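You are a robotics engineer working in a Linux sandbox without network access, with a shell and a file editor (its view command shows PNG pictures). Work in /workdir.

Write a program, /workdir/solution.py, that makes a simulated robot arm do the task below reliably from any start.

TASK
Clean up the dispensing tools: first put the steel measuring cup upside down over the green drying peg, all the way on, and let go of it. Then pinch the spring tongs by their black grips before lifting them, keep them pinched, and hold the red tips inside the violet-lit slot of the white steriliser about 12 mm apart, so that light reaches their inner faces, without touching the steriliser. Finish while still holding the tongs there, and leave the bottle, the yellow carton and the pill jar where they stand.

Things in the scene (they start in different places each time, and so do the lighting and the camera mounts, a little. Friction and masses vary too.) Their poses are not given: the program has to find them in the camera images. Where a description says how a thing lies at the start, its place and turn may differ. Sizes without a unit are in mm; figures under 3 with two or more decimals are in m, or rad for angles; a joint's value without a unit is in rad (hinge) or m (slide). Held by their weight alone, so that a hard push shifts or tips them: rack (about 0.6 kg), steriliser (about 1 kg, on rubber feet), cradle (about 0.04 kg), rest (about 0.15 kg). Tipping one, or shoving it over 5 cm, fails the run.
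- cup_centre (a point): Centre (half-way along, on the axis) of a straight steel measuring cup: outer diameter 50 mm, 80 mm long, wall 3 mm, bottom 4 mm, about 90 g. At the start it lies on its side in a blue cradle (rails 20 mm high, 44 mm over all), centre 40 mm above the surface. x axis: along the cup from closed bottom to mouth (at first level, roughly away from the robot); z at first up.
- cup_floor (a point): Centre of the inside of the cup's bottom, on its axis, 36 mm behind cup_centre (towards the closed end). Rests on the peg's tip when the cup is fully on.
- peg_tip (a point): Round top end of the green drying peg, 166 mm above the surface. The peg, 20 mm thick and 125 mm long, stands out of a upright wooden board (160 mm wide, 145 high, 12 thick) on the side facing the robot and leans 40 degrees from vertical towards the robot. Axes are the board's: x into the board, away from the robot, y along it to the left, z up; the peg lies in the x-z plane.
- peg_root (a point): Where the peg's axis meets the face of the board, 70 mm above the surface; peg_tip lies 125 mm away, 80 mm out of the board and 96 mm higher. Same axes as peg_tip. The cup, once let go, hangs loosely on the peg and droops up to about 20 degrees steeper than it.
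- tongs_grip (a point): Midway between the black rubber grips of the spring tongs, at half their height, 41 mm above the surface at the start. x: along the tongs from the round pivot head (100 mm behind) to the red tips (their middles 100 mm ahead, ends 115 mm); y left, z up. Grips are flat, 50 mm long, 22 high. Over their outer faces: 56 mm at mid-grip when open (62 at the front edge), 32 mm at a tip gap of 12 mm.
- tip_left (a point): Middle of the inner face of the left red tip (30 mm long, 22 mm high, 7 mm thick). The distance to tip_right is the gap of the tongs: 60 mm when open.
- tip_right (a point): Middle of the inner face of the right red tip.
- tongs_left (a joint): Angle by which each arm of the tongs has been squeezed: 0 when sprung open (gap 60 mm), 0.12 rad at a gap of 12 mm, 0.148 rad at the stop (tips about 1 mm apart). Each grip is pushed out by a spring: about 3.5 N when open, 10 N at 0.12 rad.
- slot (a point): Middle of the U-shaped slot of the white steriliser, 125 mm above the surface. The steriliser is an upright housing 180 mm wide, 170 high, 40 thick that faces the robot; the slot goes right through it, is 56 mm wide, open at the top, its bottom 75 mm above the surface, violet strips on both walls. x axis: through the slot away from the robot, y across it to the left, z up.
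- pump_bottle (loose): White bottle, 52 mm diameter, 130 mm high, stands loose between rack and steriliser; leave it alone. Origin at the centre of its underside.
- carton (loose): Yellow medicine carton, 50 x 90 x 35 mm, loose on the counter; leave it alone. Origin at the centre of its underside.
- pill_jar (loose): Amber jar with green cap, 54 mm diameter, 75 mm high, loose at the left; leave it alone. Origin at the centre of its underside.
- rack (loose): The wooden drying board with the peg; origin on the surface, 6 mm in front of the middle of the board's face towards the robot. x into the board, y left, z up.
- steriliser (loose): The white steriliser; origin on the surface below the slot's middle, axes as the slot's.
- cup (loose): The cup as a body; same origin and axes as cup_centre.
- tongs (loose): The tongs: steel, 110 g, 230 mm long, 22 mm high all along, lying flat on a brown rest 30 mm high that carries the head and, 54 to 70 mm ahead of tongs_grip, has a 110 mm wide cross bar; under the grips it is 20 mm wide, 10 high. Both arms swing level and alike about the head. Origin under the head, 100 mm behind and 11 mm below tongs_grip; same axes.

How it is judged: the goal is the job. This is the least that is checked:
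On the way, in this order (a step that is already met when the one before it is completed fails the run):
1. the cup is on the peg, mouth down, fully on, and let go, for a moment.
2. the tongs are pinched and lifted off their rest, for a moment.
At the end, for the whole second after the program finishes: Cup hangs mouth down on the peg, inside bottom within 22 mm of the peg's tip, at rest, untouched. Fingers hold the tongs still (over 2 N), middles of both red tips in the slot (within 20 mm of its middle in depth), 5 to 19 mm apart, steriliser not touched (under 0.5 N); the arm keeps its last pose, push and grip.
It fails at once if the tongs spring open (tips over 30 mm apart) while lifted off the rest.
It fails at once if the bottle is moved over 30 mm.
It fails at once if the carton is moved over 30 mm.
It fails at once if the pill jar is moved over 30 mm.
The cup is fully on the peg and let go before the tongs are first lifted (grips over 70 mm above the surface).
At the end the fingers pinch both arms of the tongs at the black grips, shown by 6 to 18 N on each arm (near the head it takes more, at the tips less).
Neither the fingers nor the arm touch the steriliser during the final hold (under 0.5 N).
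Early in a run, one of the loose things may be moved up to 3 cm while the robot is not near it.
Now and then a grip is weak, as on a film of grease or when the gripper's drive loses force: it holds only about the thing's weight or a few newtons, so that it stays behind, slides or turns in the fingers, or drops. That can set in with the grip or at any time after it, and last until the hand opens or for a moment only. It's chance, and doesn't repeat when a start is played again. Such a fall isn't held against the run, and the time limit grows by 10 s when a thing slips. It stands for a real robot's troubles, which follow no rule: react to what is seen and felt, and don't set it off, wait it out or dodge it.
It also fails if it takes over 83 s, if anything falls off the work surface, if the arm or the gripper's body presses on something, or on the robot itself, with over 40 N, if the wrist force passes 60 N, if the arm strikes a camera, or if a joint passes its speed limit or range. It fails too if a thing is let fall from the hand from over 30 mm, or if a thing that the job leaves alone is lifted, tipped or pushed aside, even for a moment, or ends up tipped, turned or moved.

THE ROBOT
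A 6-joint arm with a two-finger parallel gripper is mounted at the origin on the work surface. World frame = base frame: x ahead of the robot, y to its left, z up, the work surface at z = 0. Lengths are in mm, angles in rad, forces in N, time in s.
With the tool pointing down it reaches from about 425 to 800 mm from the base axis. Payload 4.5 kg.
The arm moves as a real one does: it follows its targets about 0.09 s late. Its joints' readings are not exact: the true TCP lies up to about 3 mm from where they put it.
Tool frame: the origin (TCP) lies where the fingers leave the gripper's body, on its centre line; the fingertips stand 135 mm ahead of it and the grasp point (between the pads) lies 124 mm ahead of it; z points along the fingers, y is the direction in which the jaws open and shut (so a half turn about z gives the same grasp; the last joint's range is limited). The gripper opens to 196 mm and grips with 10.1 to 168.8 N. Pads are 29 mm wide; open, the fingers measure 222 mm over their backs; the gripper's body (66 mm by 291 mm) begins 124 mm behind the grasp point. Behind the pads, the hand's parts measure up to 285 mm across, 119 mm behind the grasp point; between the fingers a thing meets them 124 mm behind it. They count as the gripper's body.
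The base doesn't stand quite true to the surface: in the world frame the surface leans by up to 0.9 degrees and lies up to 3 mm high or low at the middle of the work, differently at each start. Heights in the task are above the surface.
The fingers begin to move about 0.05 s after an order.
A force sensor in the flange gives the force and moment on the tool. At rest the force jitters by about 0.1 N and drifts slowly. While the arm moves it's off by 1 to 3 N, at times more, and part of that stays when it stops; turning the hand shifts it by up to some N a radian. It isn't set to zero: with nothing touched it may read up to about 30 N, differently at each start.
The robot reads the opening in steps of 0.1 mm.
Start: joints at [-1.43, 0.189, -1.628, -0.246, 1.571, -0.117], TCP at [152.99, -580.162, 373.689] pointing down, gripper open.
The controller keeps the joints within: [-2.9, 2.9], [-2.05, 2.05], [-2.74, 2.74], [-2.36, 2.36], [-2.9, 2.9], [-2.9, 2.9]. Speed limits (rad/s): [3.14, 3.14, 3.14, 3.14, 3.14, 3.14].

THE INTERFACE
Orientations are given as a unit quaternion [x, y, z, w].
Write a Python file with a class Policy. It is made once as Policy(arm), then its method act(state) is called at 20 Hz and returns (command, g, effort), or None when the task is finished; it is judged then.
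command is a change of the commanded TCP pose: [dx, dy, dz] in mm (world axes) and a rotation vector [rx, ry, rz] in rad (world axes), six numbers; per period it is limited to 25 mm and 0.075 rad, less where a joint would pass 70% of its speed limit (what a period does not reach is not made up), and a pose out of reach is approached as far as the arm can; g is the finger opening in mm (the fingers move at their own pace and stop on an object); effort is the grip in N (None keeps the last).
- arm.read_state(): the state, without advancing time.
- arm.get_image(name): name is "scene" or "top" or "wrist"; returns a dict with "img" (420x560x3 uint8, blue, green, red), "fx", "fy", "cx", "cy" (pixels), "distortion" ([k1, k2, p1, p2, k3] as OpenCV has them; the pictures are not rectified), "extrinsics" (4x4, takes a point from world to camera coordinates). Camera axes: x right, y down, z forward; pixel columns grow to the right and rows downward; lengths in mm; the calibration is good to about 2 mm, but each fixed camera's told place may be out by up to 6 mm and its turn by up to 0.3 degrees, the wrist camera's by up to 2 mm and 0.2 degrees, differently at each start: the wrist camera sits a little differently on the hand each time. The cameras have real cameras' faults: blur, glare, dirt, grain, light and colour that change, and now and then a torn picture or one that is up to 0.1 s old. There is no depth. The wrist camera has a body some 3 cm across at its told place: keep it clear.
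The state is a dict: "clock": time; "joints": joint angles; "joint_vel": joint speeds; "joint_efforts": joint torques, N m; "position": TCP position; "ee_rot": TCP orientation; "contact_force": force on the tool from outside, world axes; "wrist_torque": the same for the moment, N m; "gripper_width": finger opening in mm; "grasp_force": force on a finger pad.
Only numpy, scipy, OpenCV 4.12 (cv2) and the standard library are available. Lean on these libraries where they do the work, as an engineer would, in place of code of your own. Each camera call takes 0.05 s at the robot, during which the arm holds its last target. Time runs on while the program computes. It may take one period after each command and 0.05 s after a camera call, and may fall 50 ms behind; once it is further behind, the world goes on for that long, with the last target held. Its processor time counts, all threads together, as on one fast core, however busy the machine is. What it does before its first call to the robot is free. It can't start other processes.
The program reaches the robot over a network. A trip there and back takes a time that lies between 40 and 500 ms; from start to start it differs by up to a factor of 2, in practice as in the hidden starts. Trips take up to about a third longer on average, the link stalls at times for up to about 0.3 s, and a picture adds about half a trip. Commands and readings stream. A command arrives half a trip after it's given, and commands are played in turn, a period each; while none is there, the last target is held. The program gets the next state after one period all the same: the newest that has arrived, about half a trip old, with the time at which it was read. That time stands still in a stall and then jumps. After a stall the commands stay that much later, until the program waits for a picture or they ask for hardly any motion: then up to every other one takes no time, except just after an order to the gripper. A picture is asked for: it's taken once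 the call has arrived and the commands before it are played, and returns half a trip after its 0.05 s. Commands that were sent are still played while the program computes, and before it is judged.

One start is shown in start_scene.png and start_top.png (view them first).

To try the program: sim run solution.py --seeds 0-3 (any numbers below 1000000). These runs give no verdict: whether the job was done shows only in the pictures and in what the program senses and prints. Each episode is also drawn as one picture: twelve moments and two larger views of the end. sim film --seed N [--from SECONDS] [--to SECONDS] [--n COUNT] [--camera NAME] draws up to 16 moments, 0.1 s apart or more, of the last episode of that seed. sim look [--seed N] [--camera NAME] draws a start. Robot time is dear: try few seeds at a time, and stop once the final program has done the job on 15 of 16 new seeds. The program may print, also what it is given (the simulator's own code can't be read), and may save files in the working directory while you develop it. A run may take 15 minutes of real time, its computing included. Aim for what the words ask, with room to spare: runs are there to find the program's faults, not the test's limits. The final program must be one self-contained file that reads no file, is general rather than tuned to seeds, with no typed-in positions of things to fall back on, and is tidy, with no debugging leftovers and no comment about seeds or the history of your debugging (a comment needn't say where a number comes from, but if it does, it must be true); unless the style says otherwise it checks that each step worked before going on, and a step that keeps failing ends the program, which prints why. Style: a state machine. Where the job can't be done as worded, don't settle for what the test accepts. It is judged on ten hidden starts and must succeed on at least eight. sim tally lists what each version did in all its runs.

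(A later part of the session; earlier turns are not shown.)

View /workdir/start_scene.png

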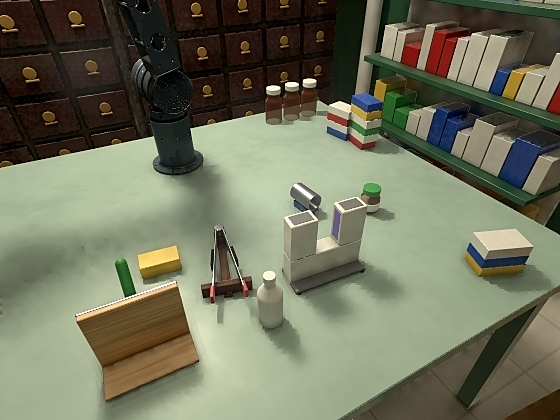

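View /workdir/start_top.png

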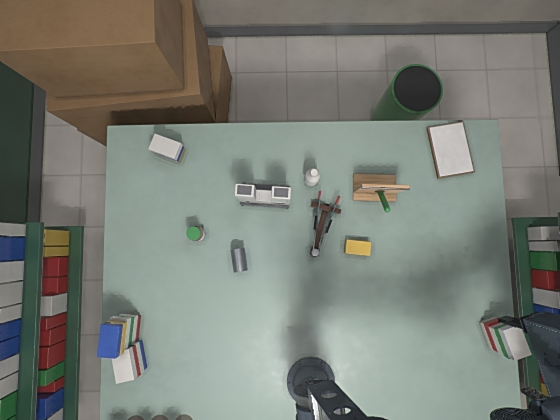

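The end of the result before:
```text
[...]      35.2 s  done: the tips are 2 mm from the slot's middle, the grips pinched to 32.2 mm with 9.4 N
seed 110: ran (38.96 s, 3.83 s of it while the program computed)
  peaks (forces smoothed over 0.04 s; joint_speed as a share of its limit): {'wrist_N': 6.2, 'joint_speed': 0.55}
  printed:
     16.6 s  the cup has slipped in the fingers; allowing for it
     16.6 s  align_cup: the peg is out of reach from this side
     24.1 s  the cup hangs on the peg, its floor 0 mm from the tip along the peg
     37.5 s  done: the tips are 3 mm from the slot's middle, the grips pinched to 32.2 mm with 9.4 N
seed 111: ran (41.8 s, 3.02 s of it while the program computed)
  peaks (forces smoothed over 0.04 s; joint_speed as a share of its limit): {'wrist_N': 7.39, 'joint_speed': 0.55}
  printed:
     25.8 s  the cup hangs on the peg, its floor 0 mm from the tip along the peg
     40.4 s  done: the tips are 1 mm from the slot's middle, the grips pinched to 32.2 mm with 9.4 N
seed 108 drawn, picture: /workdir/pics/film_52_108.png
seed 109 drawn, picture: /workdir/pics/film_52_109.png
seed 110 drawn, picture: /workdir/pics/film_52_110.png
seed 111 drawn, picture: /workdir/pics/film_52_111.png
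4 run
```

View /workdir/pics/film_52_108.png

View /workdir/pics/film_52_109.png

View /workdir/pics/film_52_110.png

View /workdir/pics/film_52_111.png

```bash
cd /workdir && sim film --seed 110 --from 12 --to 25 --n 12 --camera wrist
```

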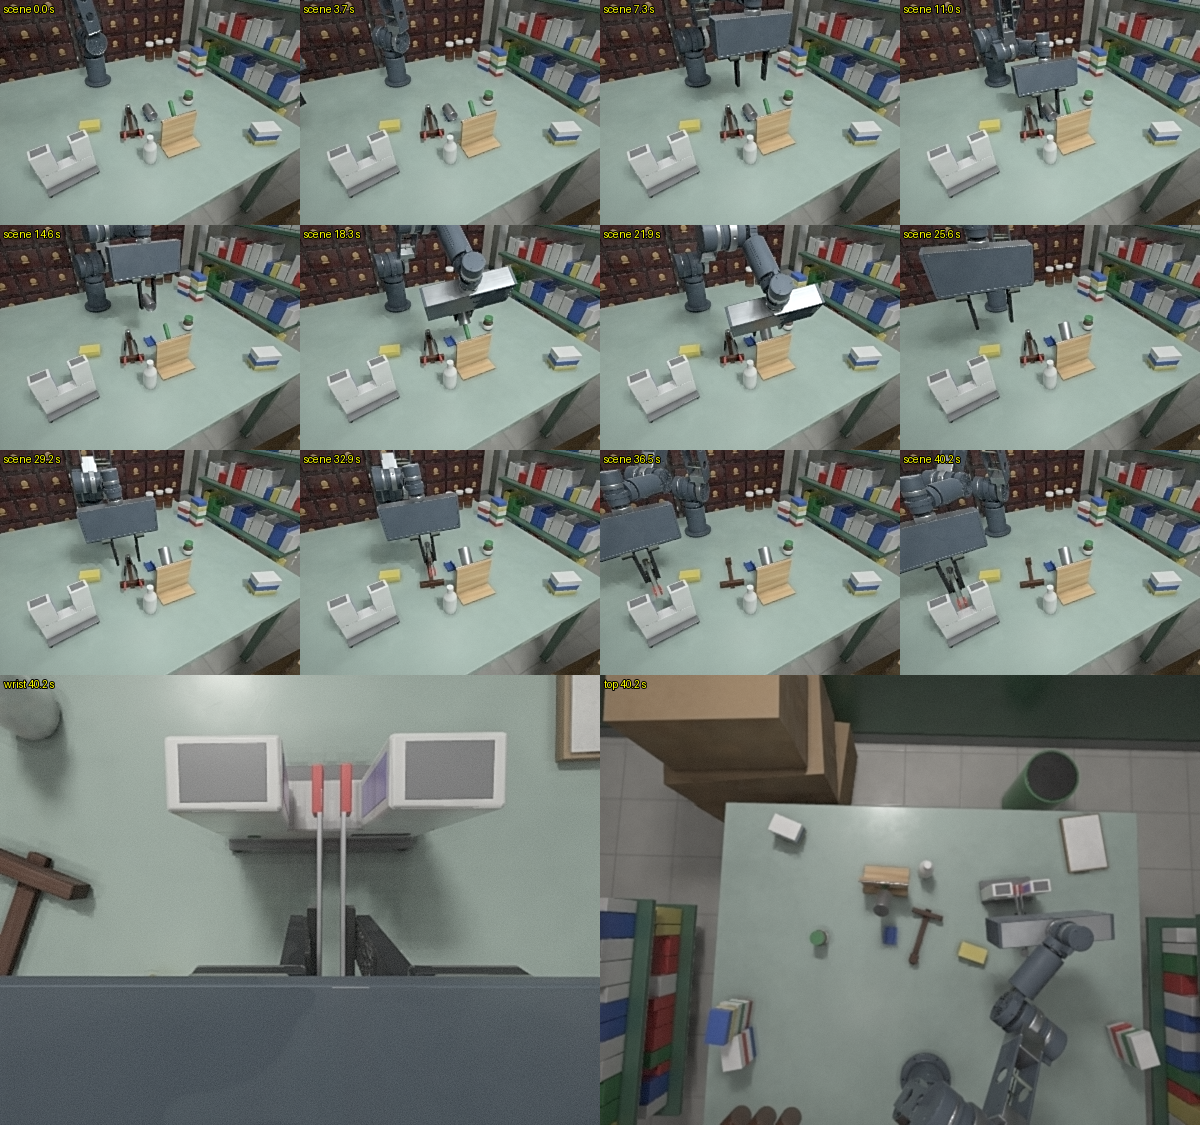

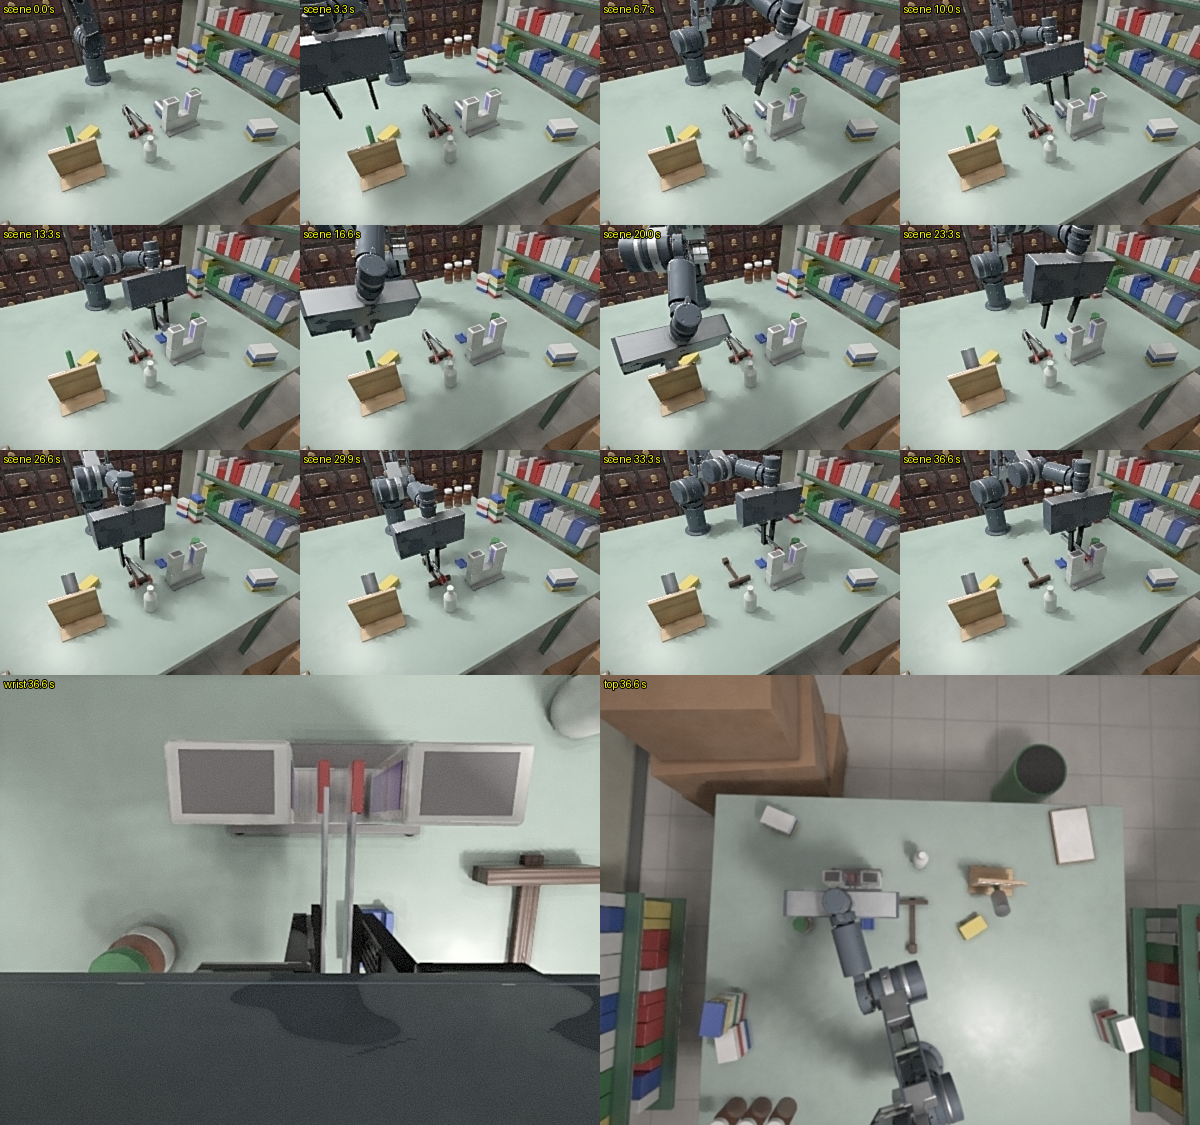

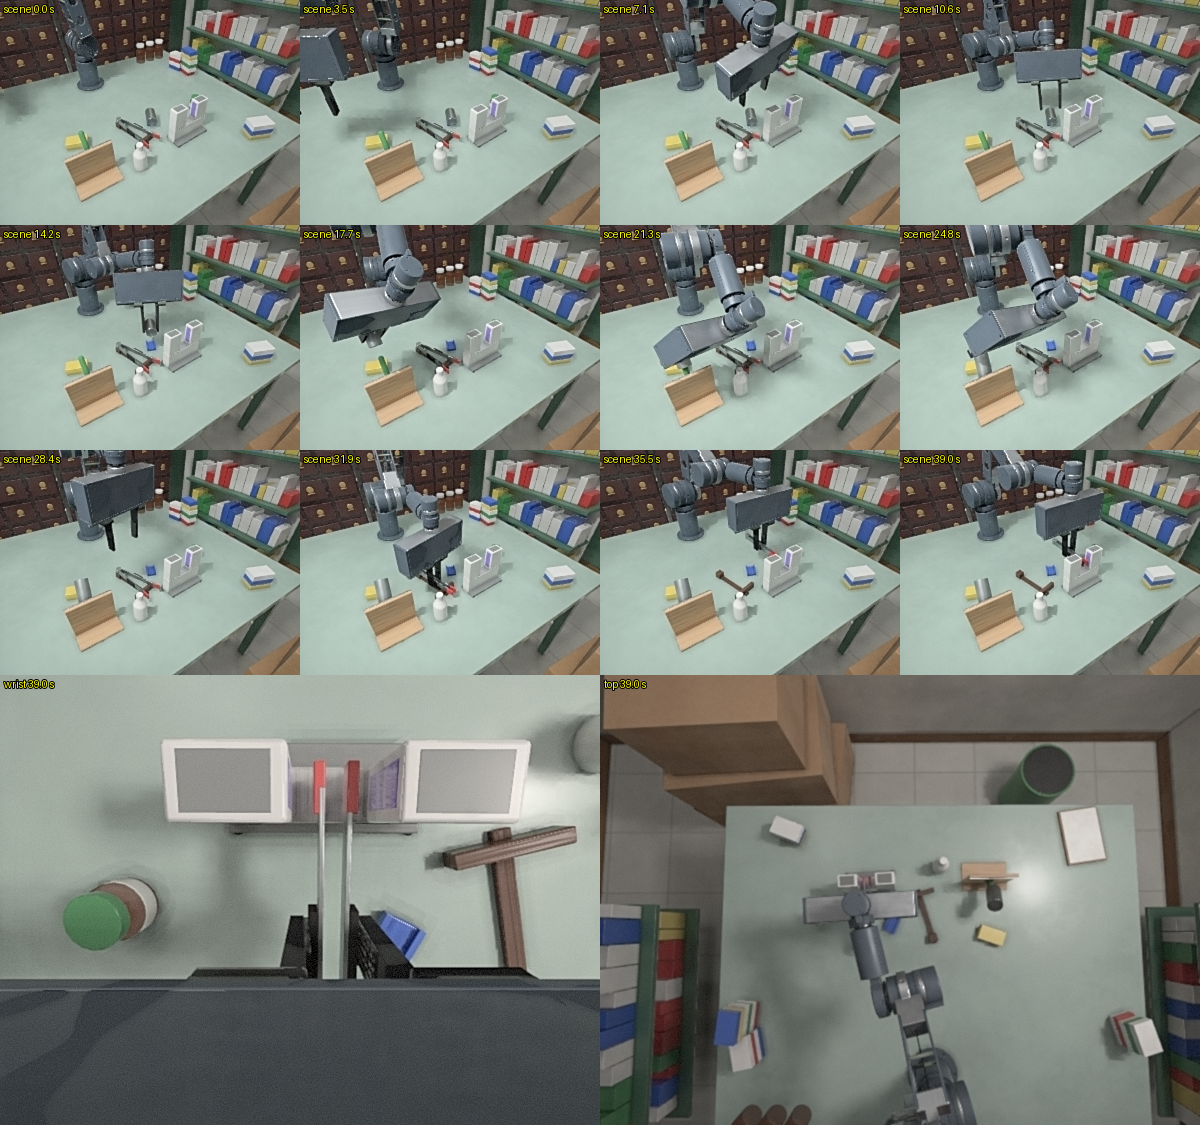

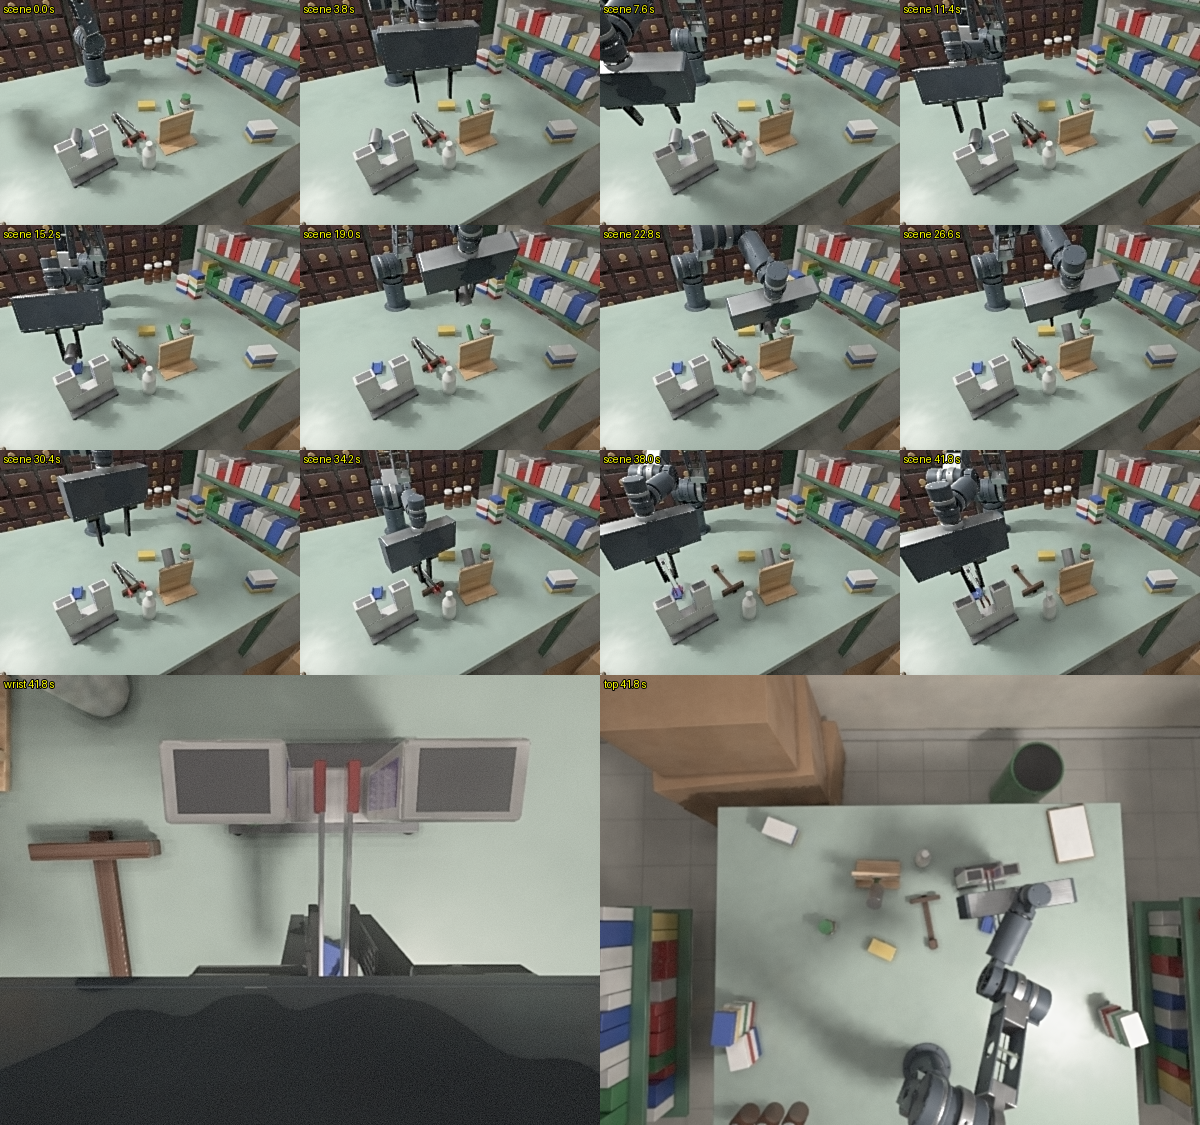

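```text
picture: /workdir/pics/part_3_110.png
```

View /workdir/pics/part_3_110.png

```bash
cd /workdir && sim run solution.py --seeds 112-115
```

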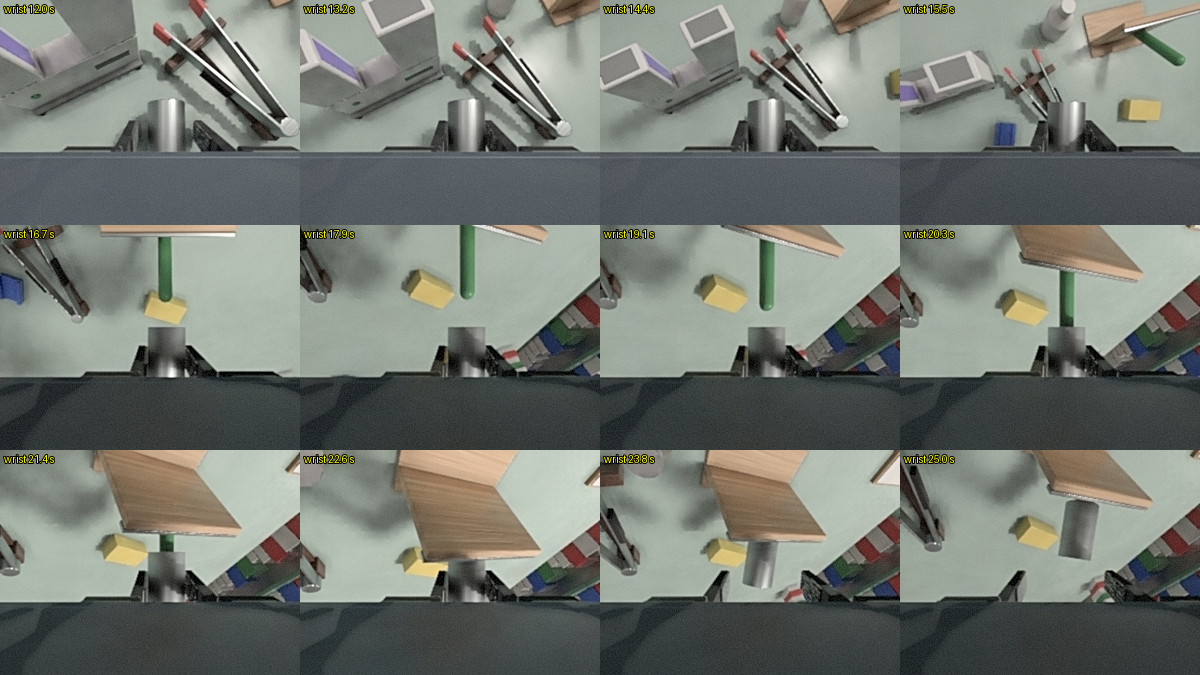

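```text
seed 112: ran (39.5 s, 2.86 s of it while the program computed)
  peaks (forces smoothed over 0.04 s; joint_speed as a share of its limit): {'wrist_N': 4.98, 'joint_speed': 0.56}
  printed:
     23.6 s  the cup hangs on the peg, its floor 0 mm from the tip along the peg
     37.8 s  done: the tips are 1 mm from the slot's middle, the grips pinched to 32.2 mm with 9.3 N
seed 113: ran (37.41 s, 2.63 s of it while the program computed)
  peaks (forces smoothed over 0.04 s; joint_speed as a share of its limit): {'wrist_N': 8.81, 'joint_speed': 0.56}
  printed:
     23.1 s  the cup hangs on the peg, its floor 0 mm from the tip along the peg
     36.0 s  done: the tips are 1 mm from the slot's middle, the grips pinched to 32.2 mm with 9.2 N
seed 114: ran (36.17 s, 2.84 s of it while the program computed)
  peaks (forces smoothed over 0.04 s; joint_speed as a share of its limit): {'wrist_N': 6.97, 'joint_speed': 0.55}
  printed:
     21.6 s  the cup hangs on the peg, its floor 0 mm from the tip along the peg
     34.8 s  done: the tips are 2 mm from the slot's middle, the grips pinched to 32.2 mm with 9.4 N
seed 115: ran (52.53 s, 4.96 s of it while the program computed)
  peaks (forces smoothed over 0.04 s; joint_speed as a share of its limit): {'wrist_N': 6.24, 'joint_speed': 0.57}
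  printed:
     12.8 s  lift_cup: the cup has slipped in the fingers
     37.4 s  the cup hangs on the peg, its floor 0 mm from the tip along the peg
     51.1 s  done: the tips are 2 mm from the slot's middle, the grips pinched to 32.2 mm with 10.0 N
seed 112 drawn, picture: /workdir/pics/film_56_112.png
seed 113 drawn, picture: /workdir/pics/film_56_113.png
seed 114 drawn, picture: /workdir/pics/film_56_114.png
seed 115 drawn, picture: /workdir/pics/film_56_115.png
4 run
```

View /workdir/pics/film_56_112.png

View /workdir/pics/film_56_113.png

View /workdir/pics/film_56_114.png

View /workdir/pics/film_56_115.png

```bash
cd /workdir && sim film --seed 115 --from 10 --to 29 --n 16 --camera wrist; sim tally; md5sum solution.py; grep -nE "seed|debug|open\(|pickle" solution.py
```

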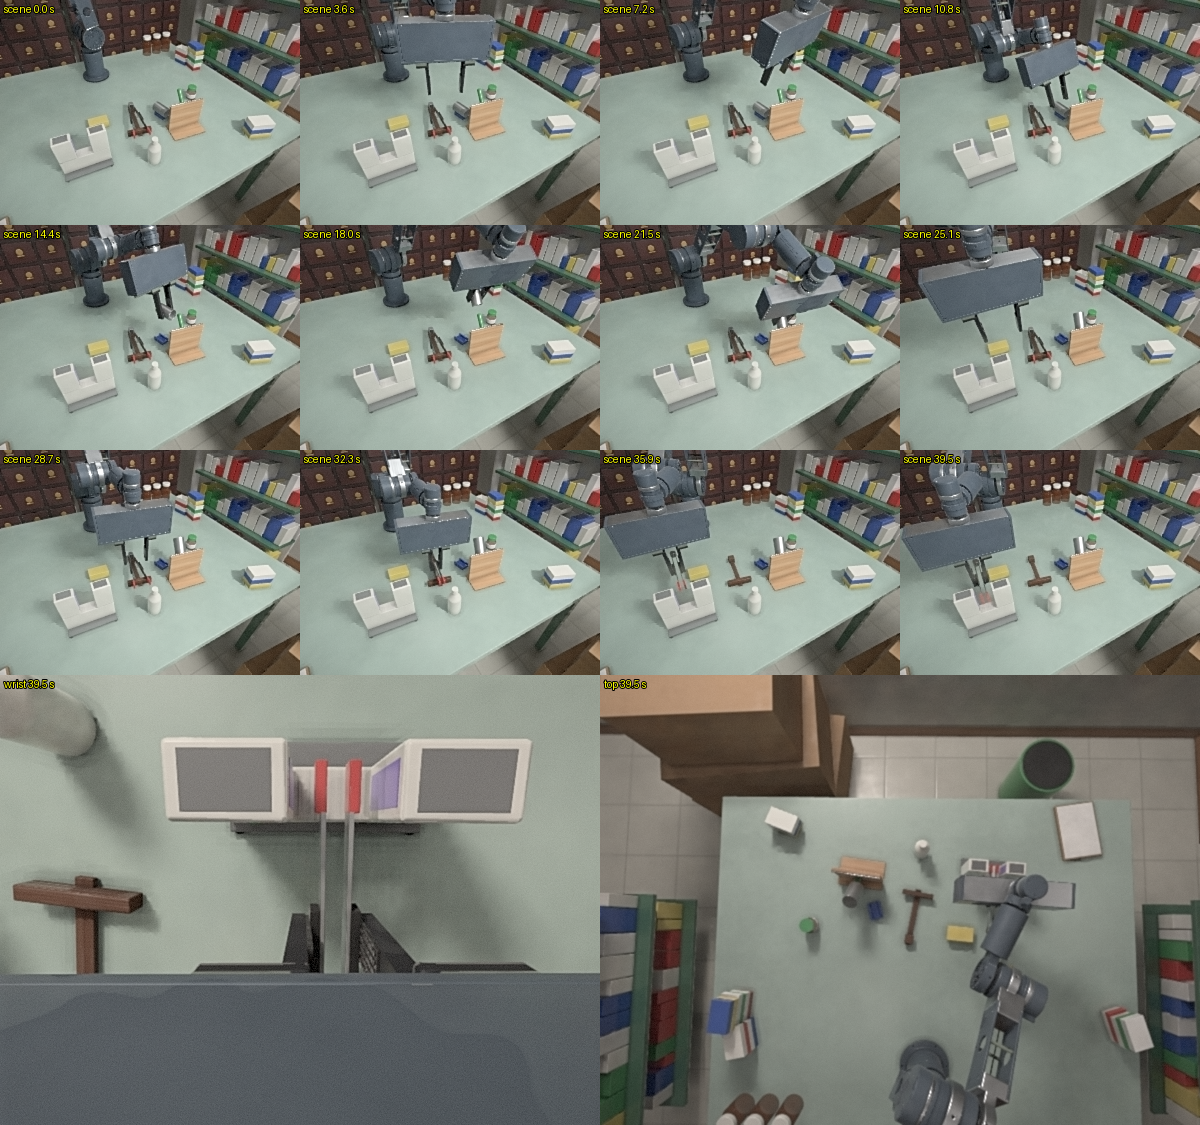

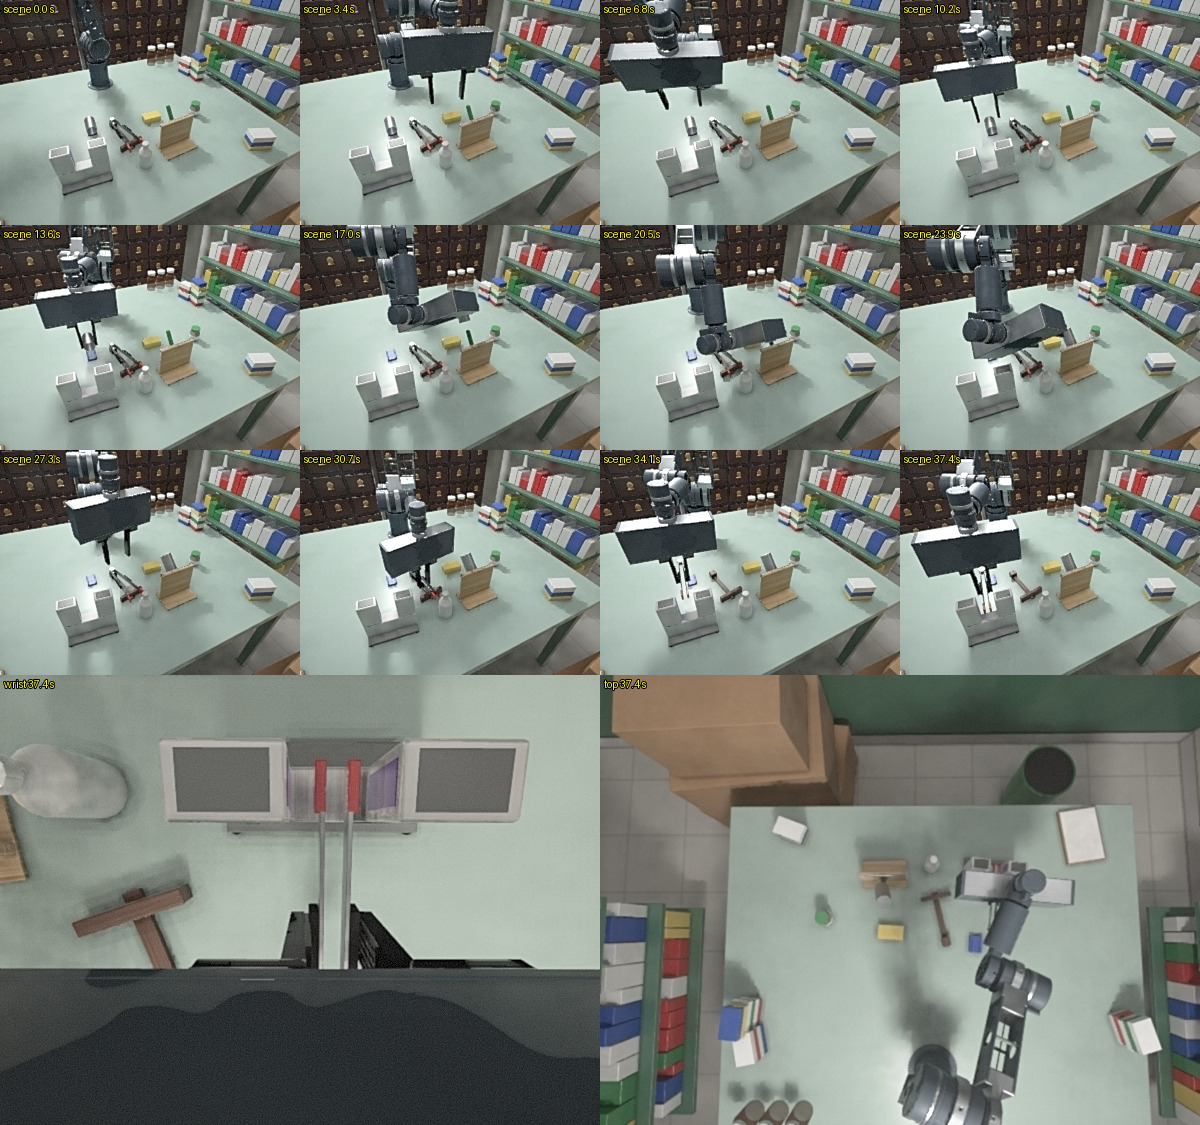

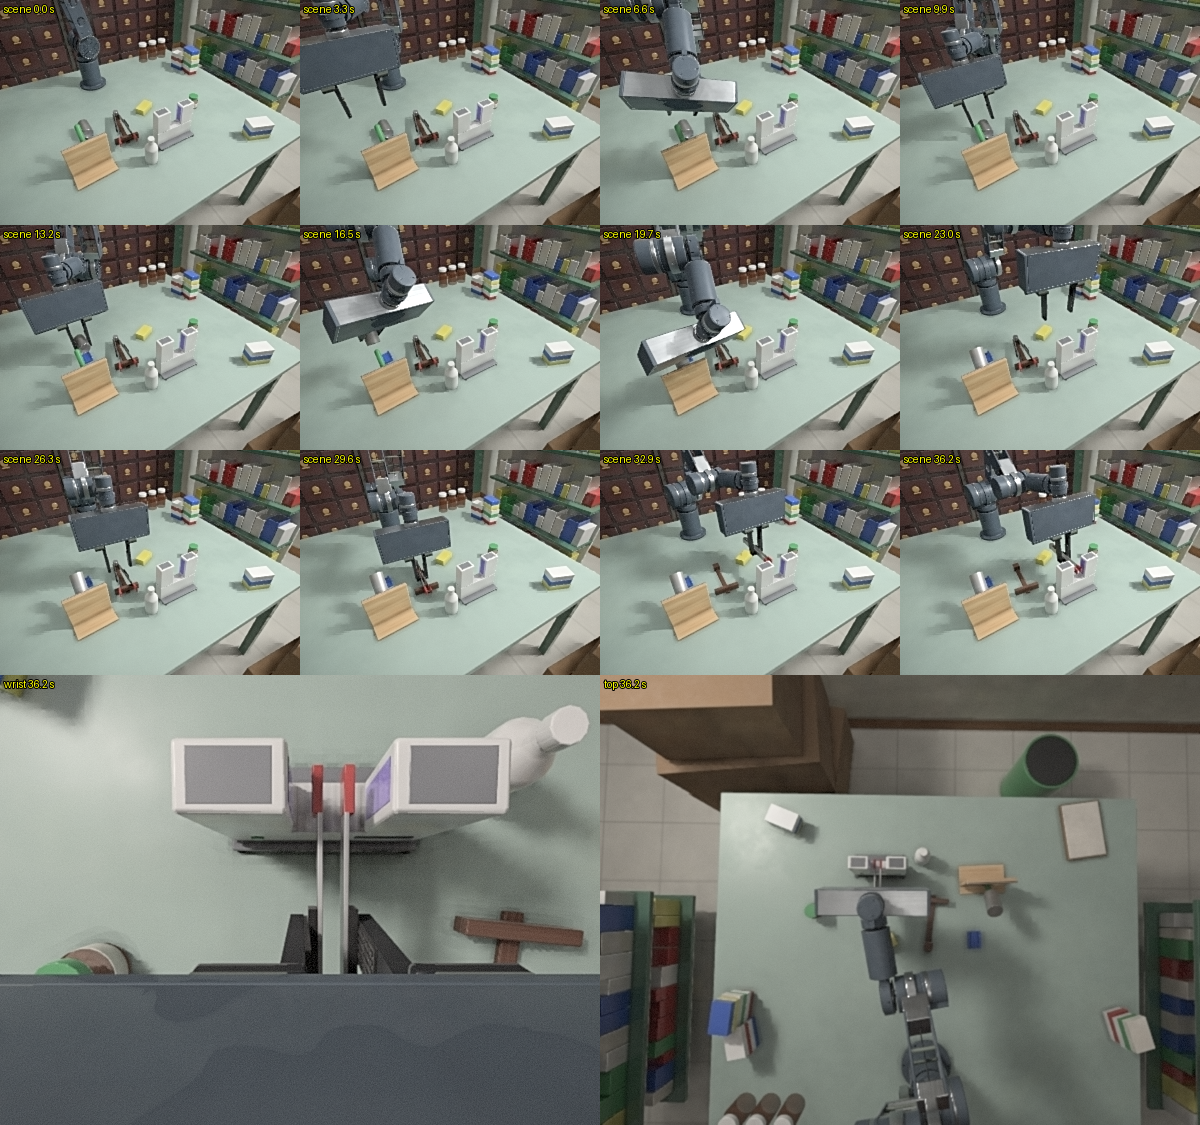

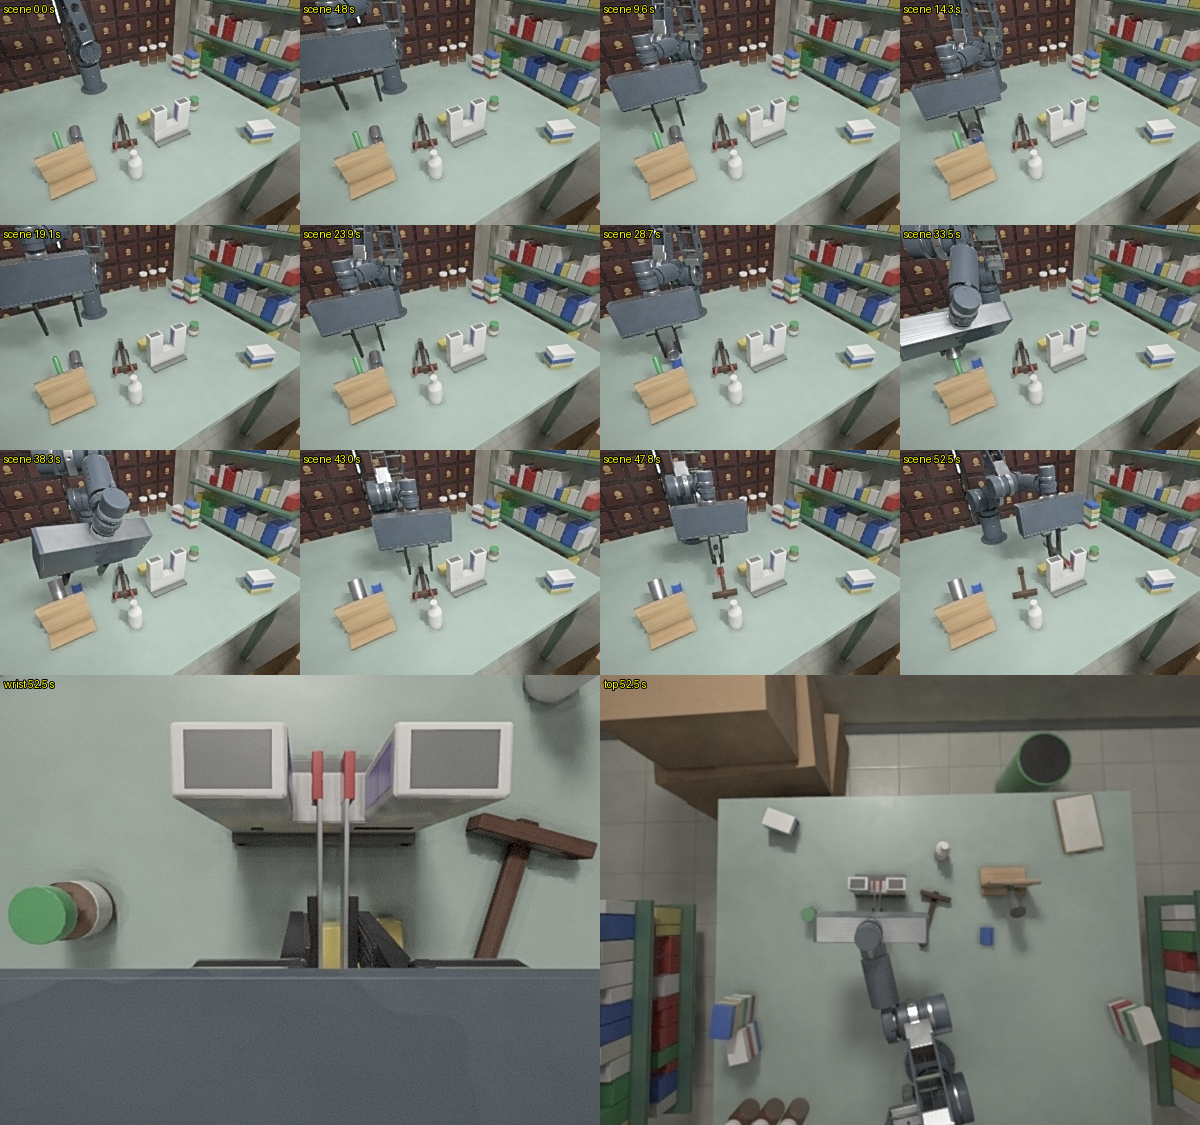

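```text
picture: /workdir/pics/part_4_115.png
version 1, dev/probe.py: 1 runs, on seeds 0; peak wrist force 3 N, highest fall 0 mm, largest shift of a thing to be left alone 0 mm
version 2, dev/still.py: 12 runs, on seeds 1-12; peak wrist force 0 N, highest fall 0 mm, largest shift of a thing to be left alone 0 mm
version 3, dev/probe2.py: 1 runs, on seeds 7; peak wrist force 10 N, highest fall 0 mm, largest shift of a thing to be left alone 0 mm
version 4, dev/dbg.py: 1 runs, on seeds 7; peak wrist force 5 N, highest fall 1 mm, largest shift of a thing to be left alone 1 mm
version 5, dev/dbg.py: 6 runs, on seeds 0-5; peak wrist force 8 N, highest fall 1 mm, largest shift of a thing to be left alone 1 mm
version 6, dev/dbg.py: 8 runs, on seeds 8-15; peak wrist force 15 N, highest fall 3 mm, largest shift of a thing to be left alone 6 mm
version 7, dev/dbg.py: 6 runs, on seeds 16-21; peak wrist force 9 N, highest fall 1 mm, largest shift of a thing to be left alone 1 mm
version 8, dev/flt.py: 3 runs, on seeds 22-24; peak wrist force 9 N, highest fall 161 mm, largest shift of a thing to be left alone 7 mm
version 9, dev/flt.py: 2 runs, on seeds 24-25; peak wrist force 17 N, highest fall 4 mm, largest shift of a thing to be left alone 2 mm
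version 10, solution.py as it stands: 16 runs, on seeds 100-115; peak wrist force 9 N, highest fall 2 mm, largest shift of a thing to be left alone 2 mm
4f9b75757ab41cede8996c8e4ed79137  solution.py
```

View /workdir/pics/part_4_115.png

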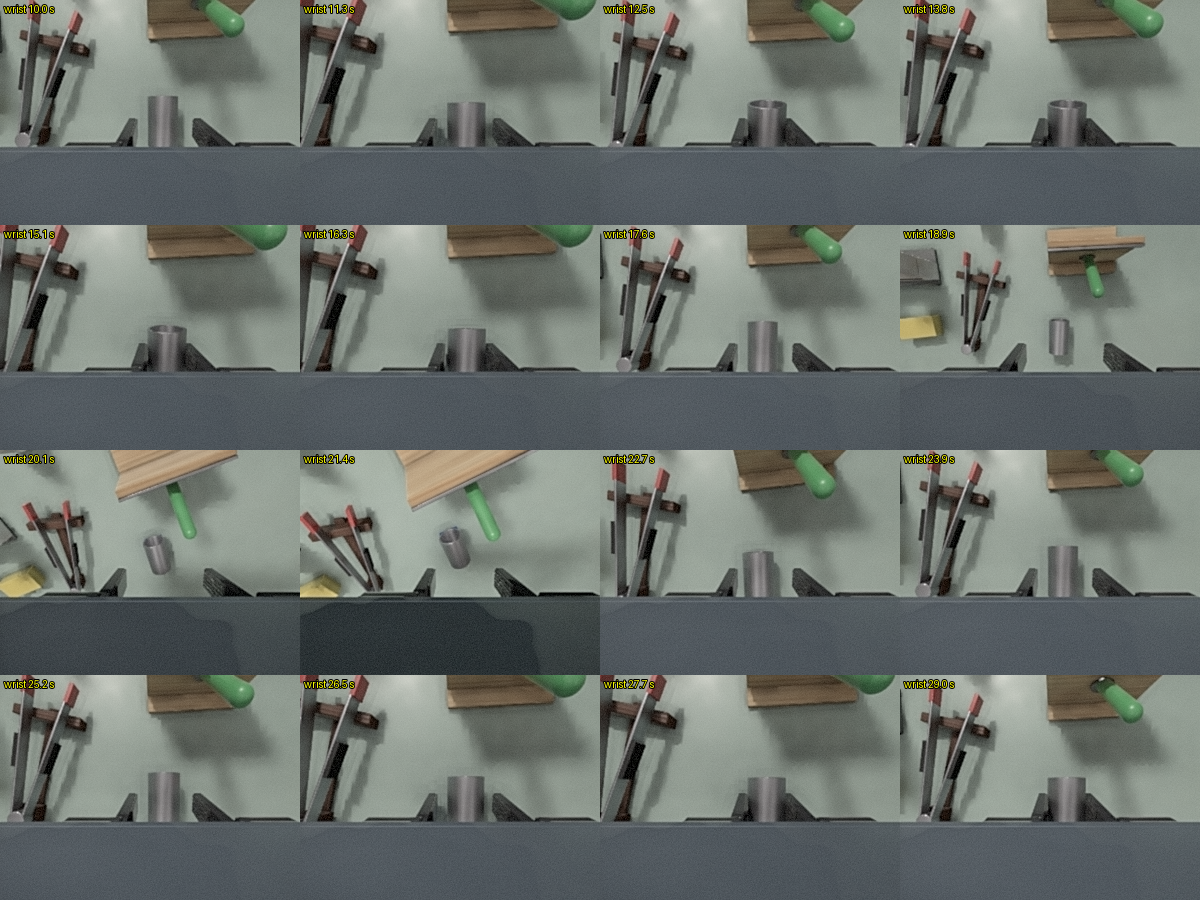

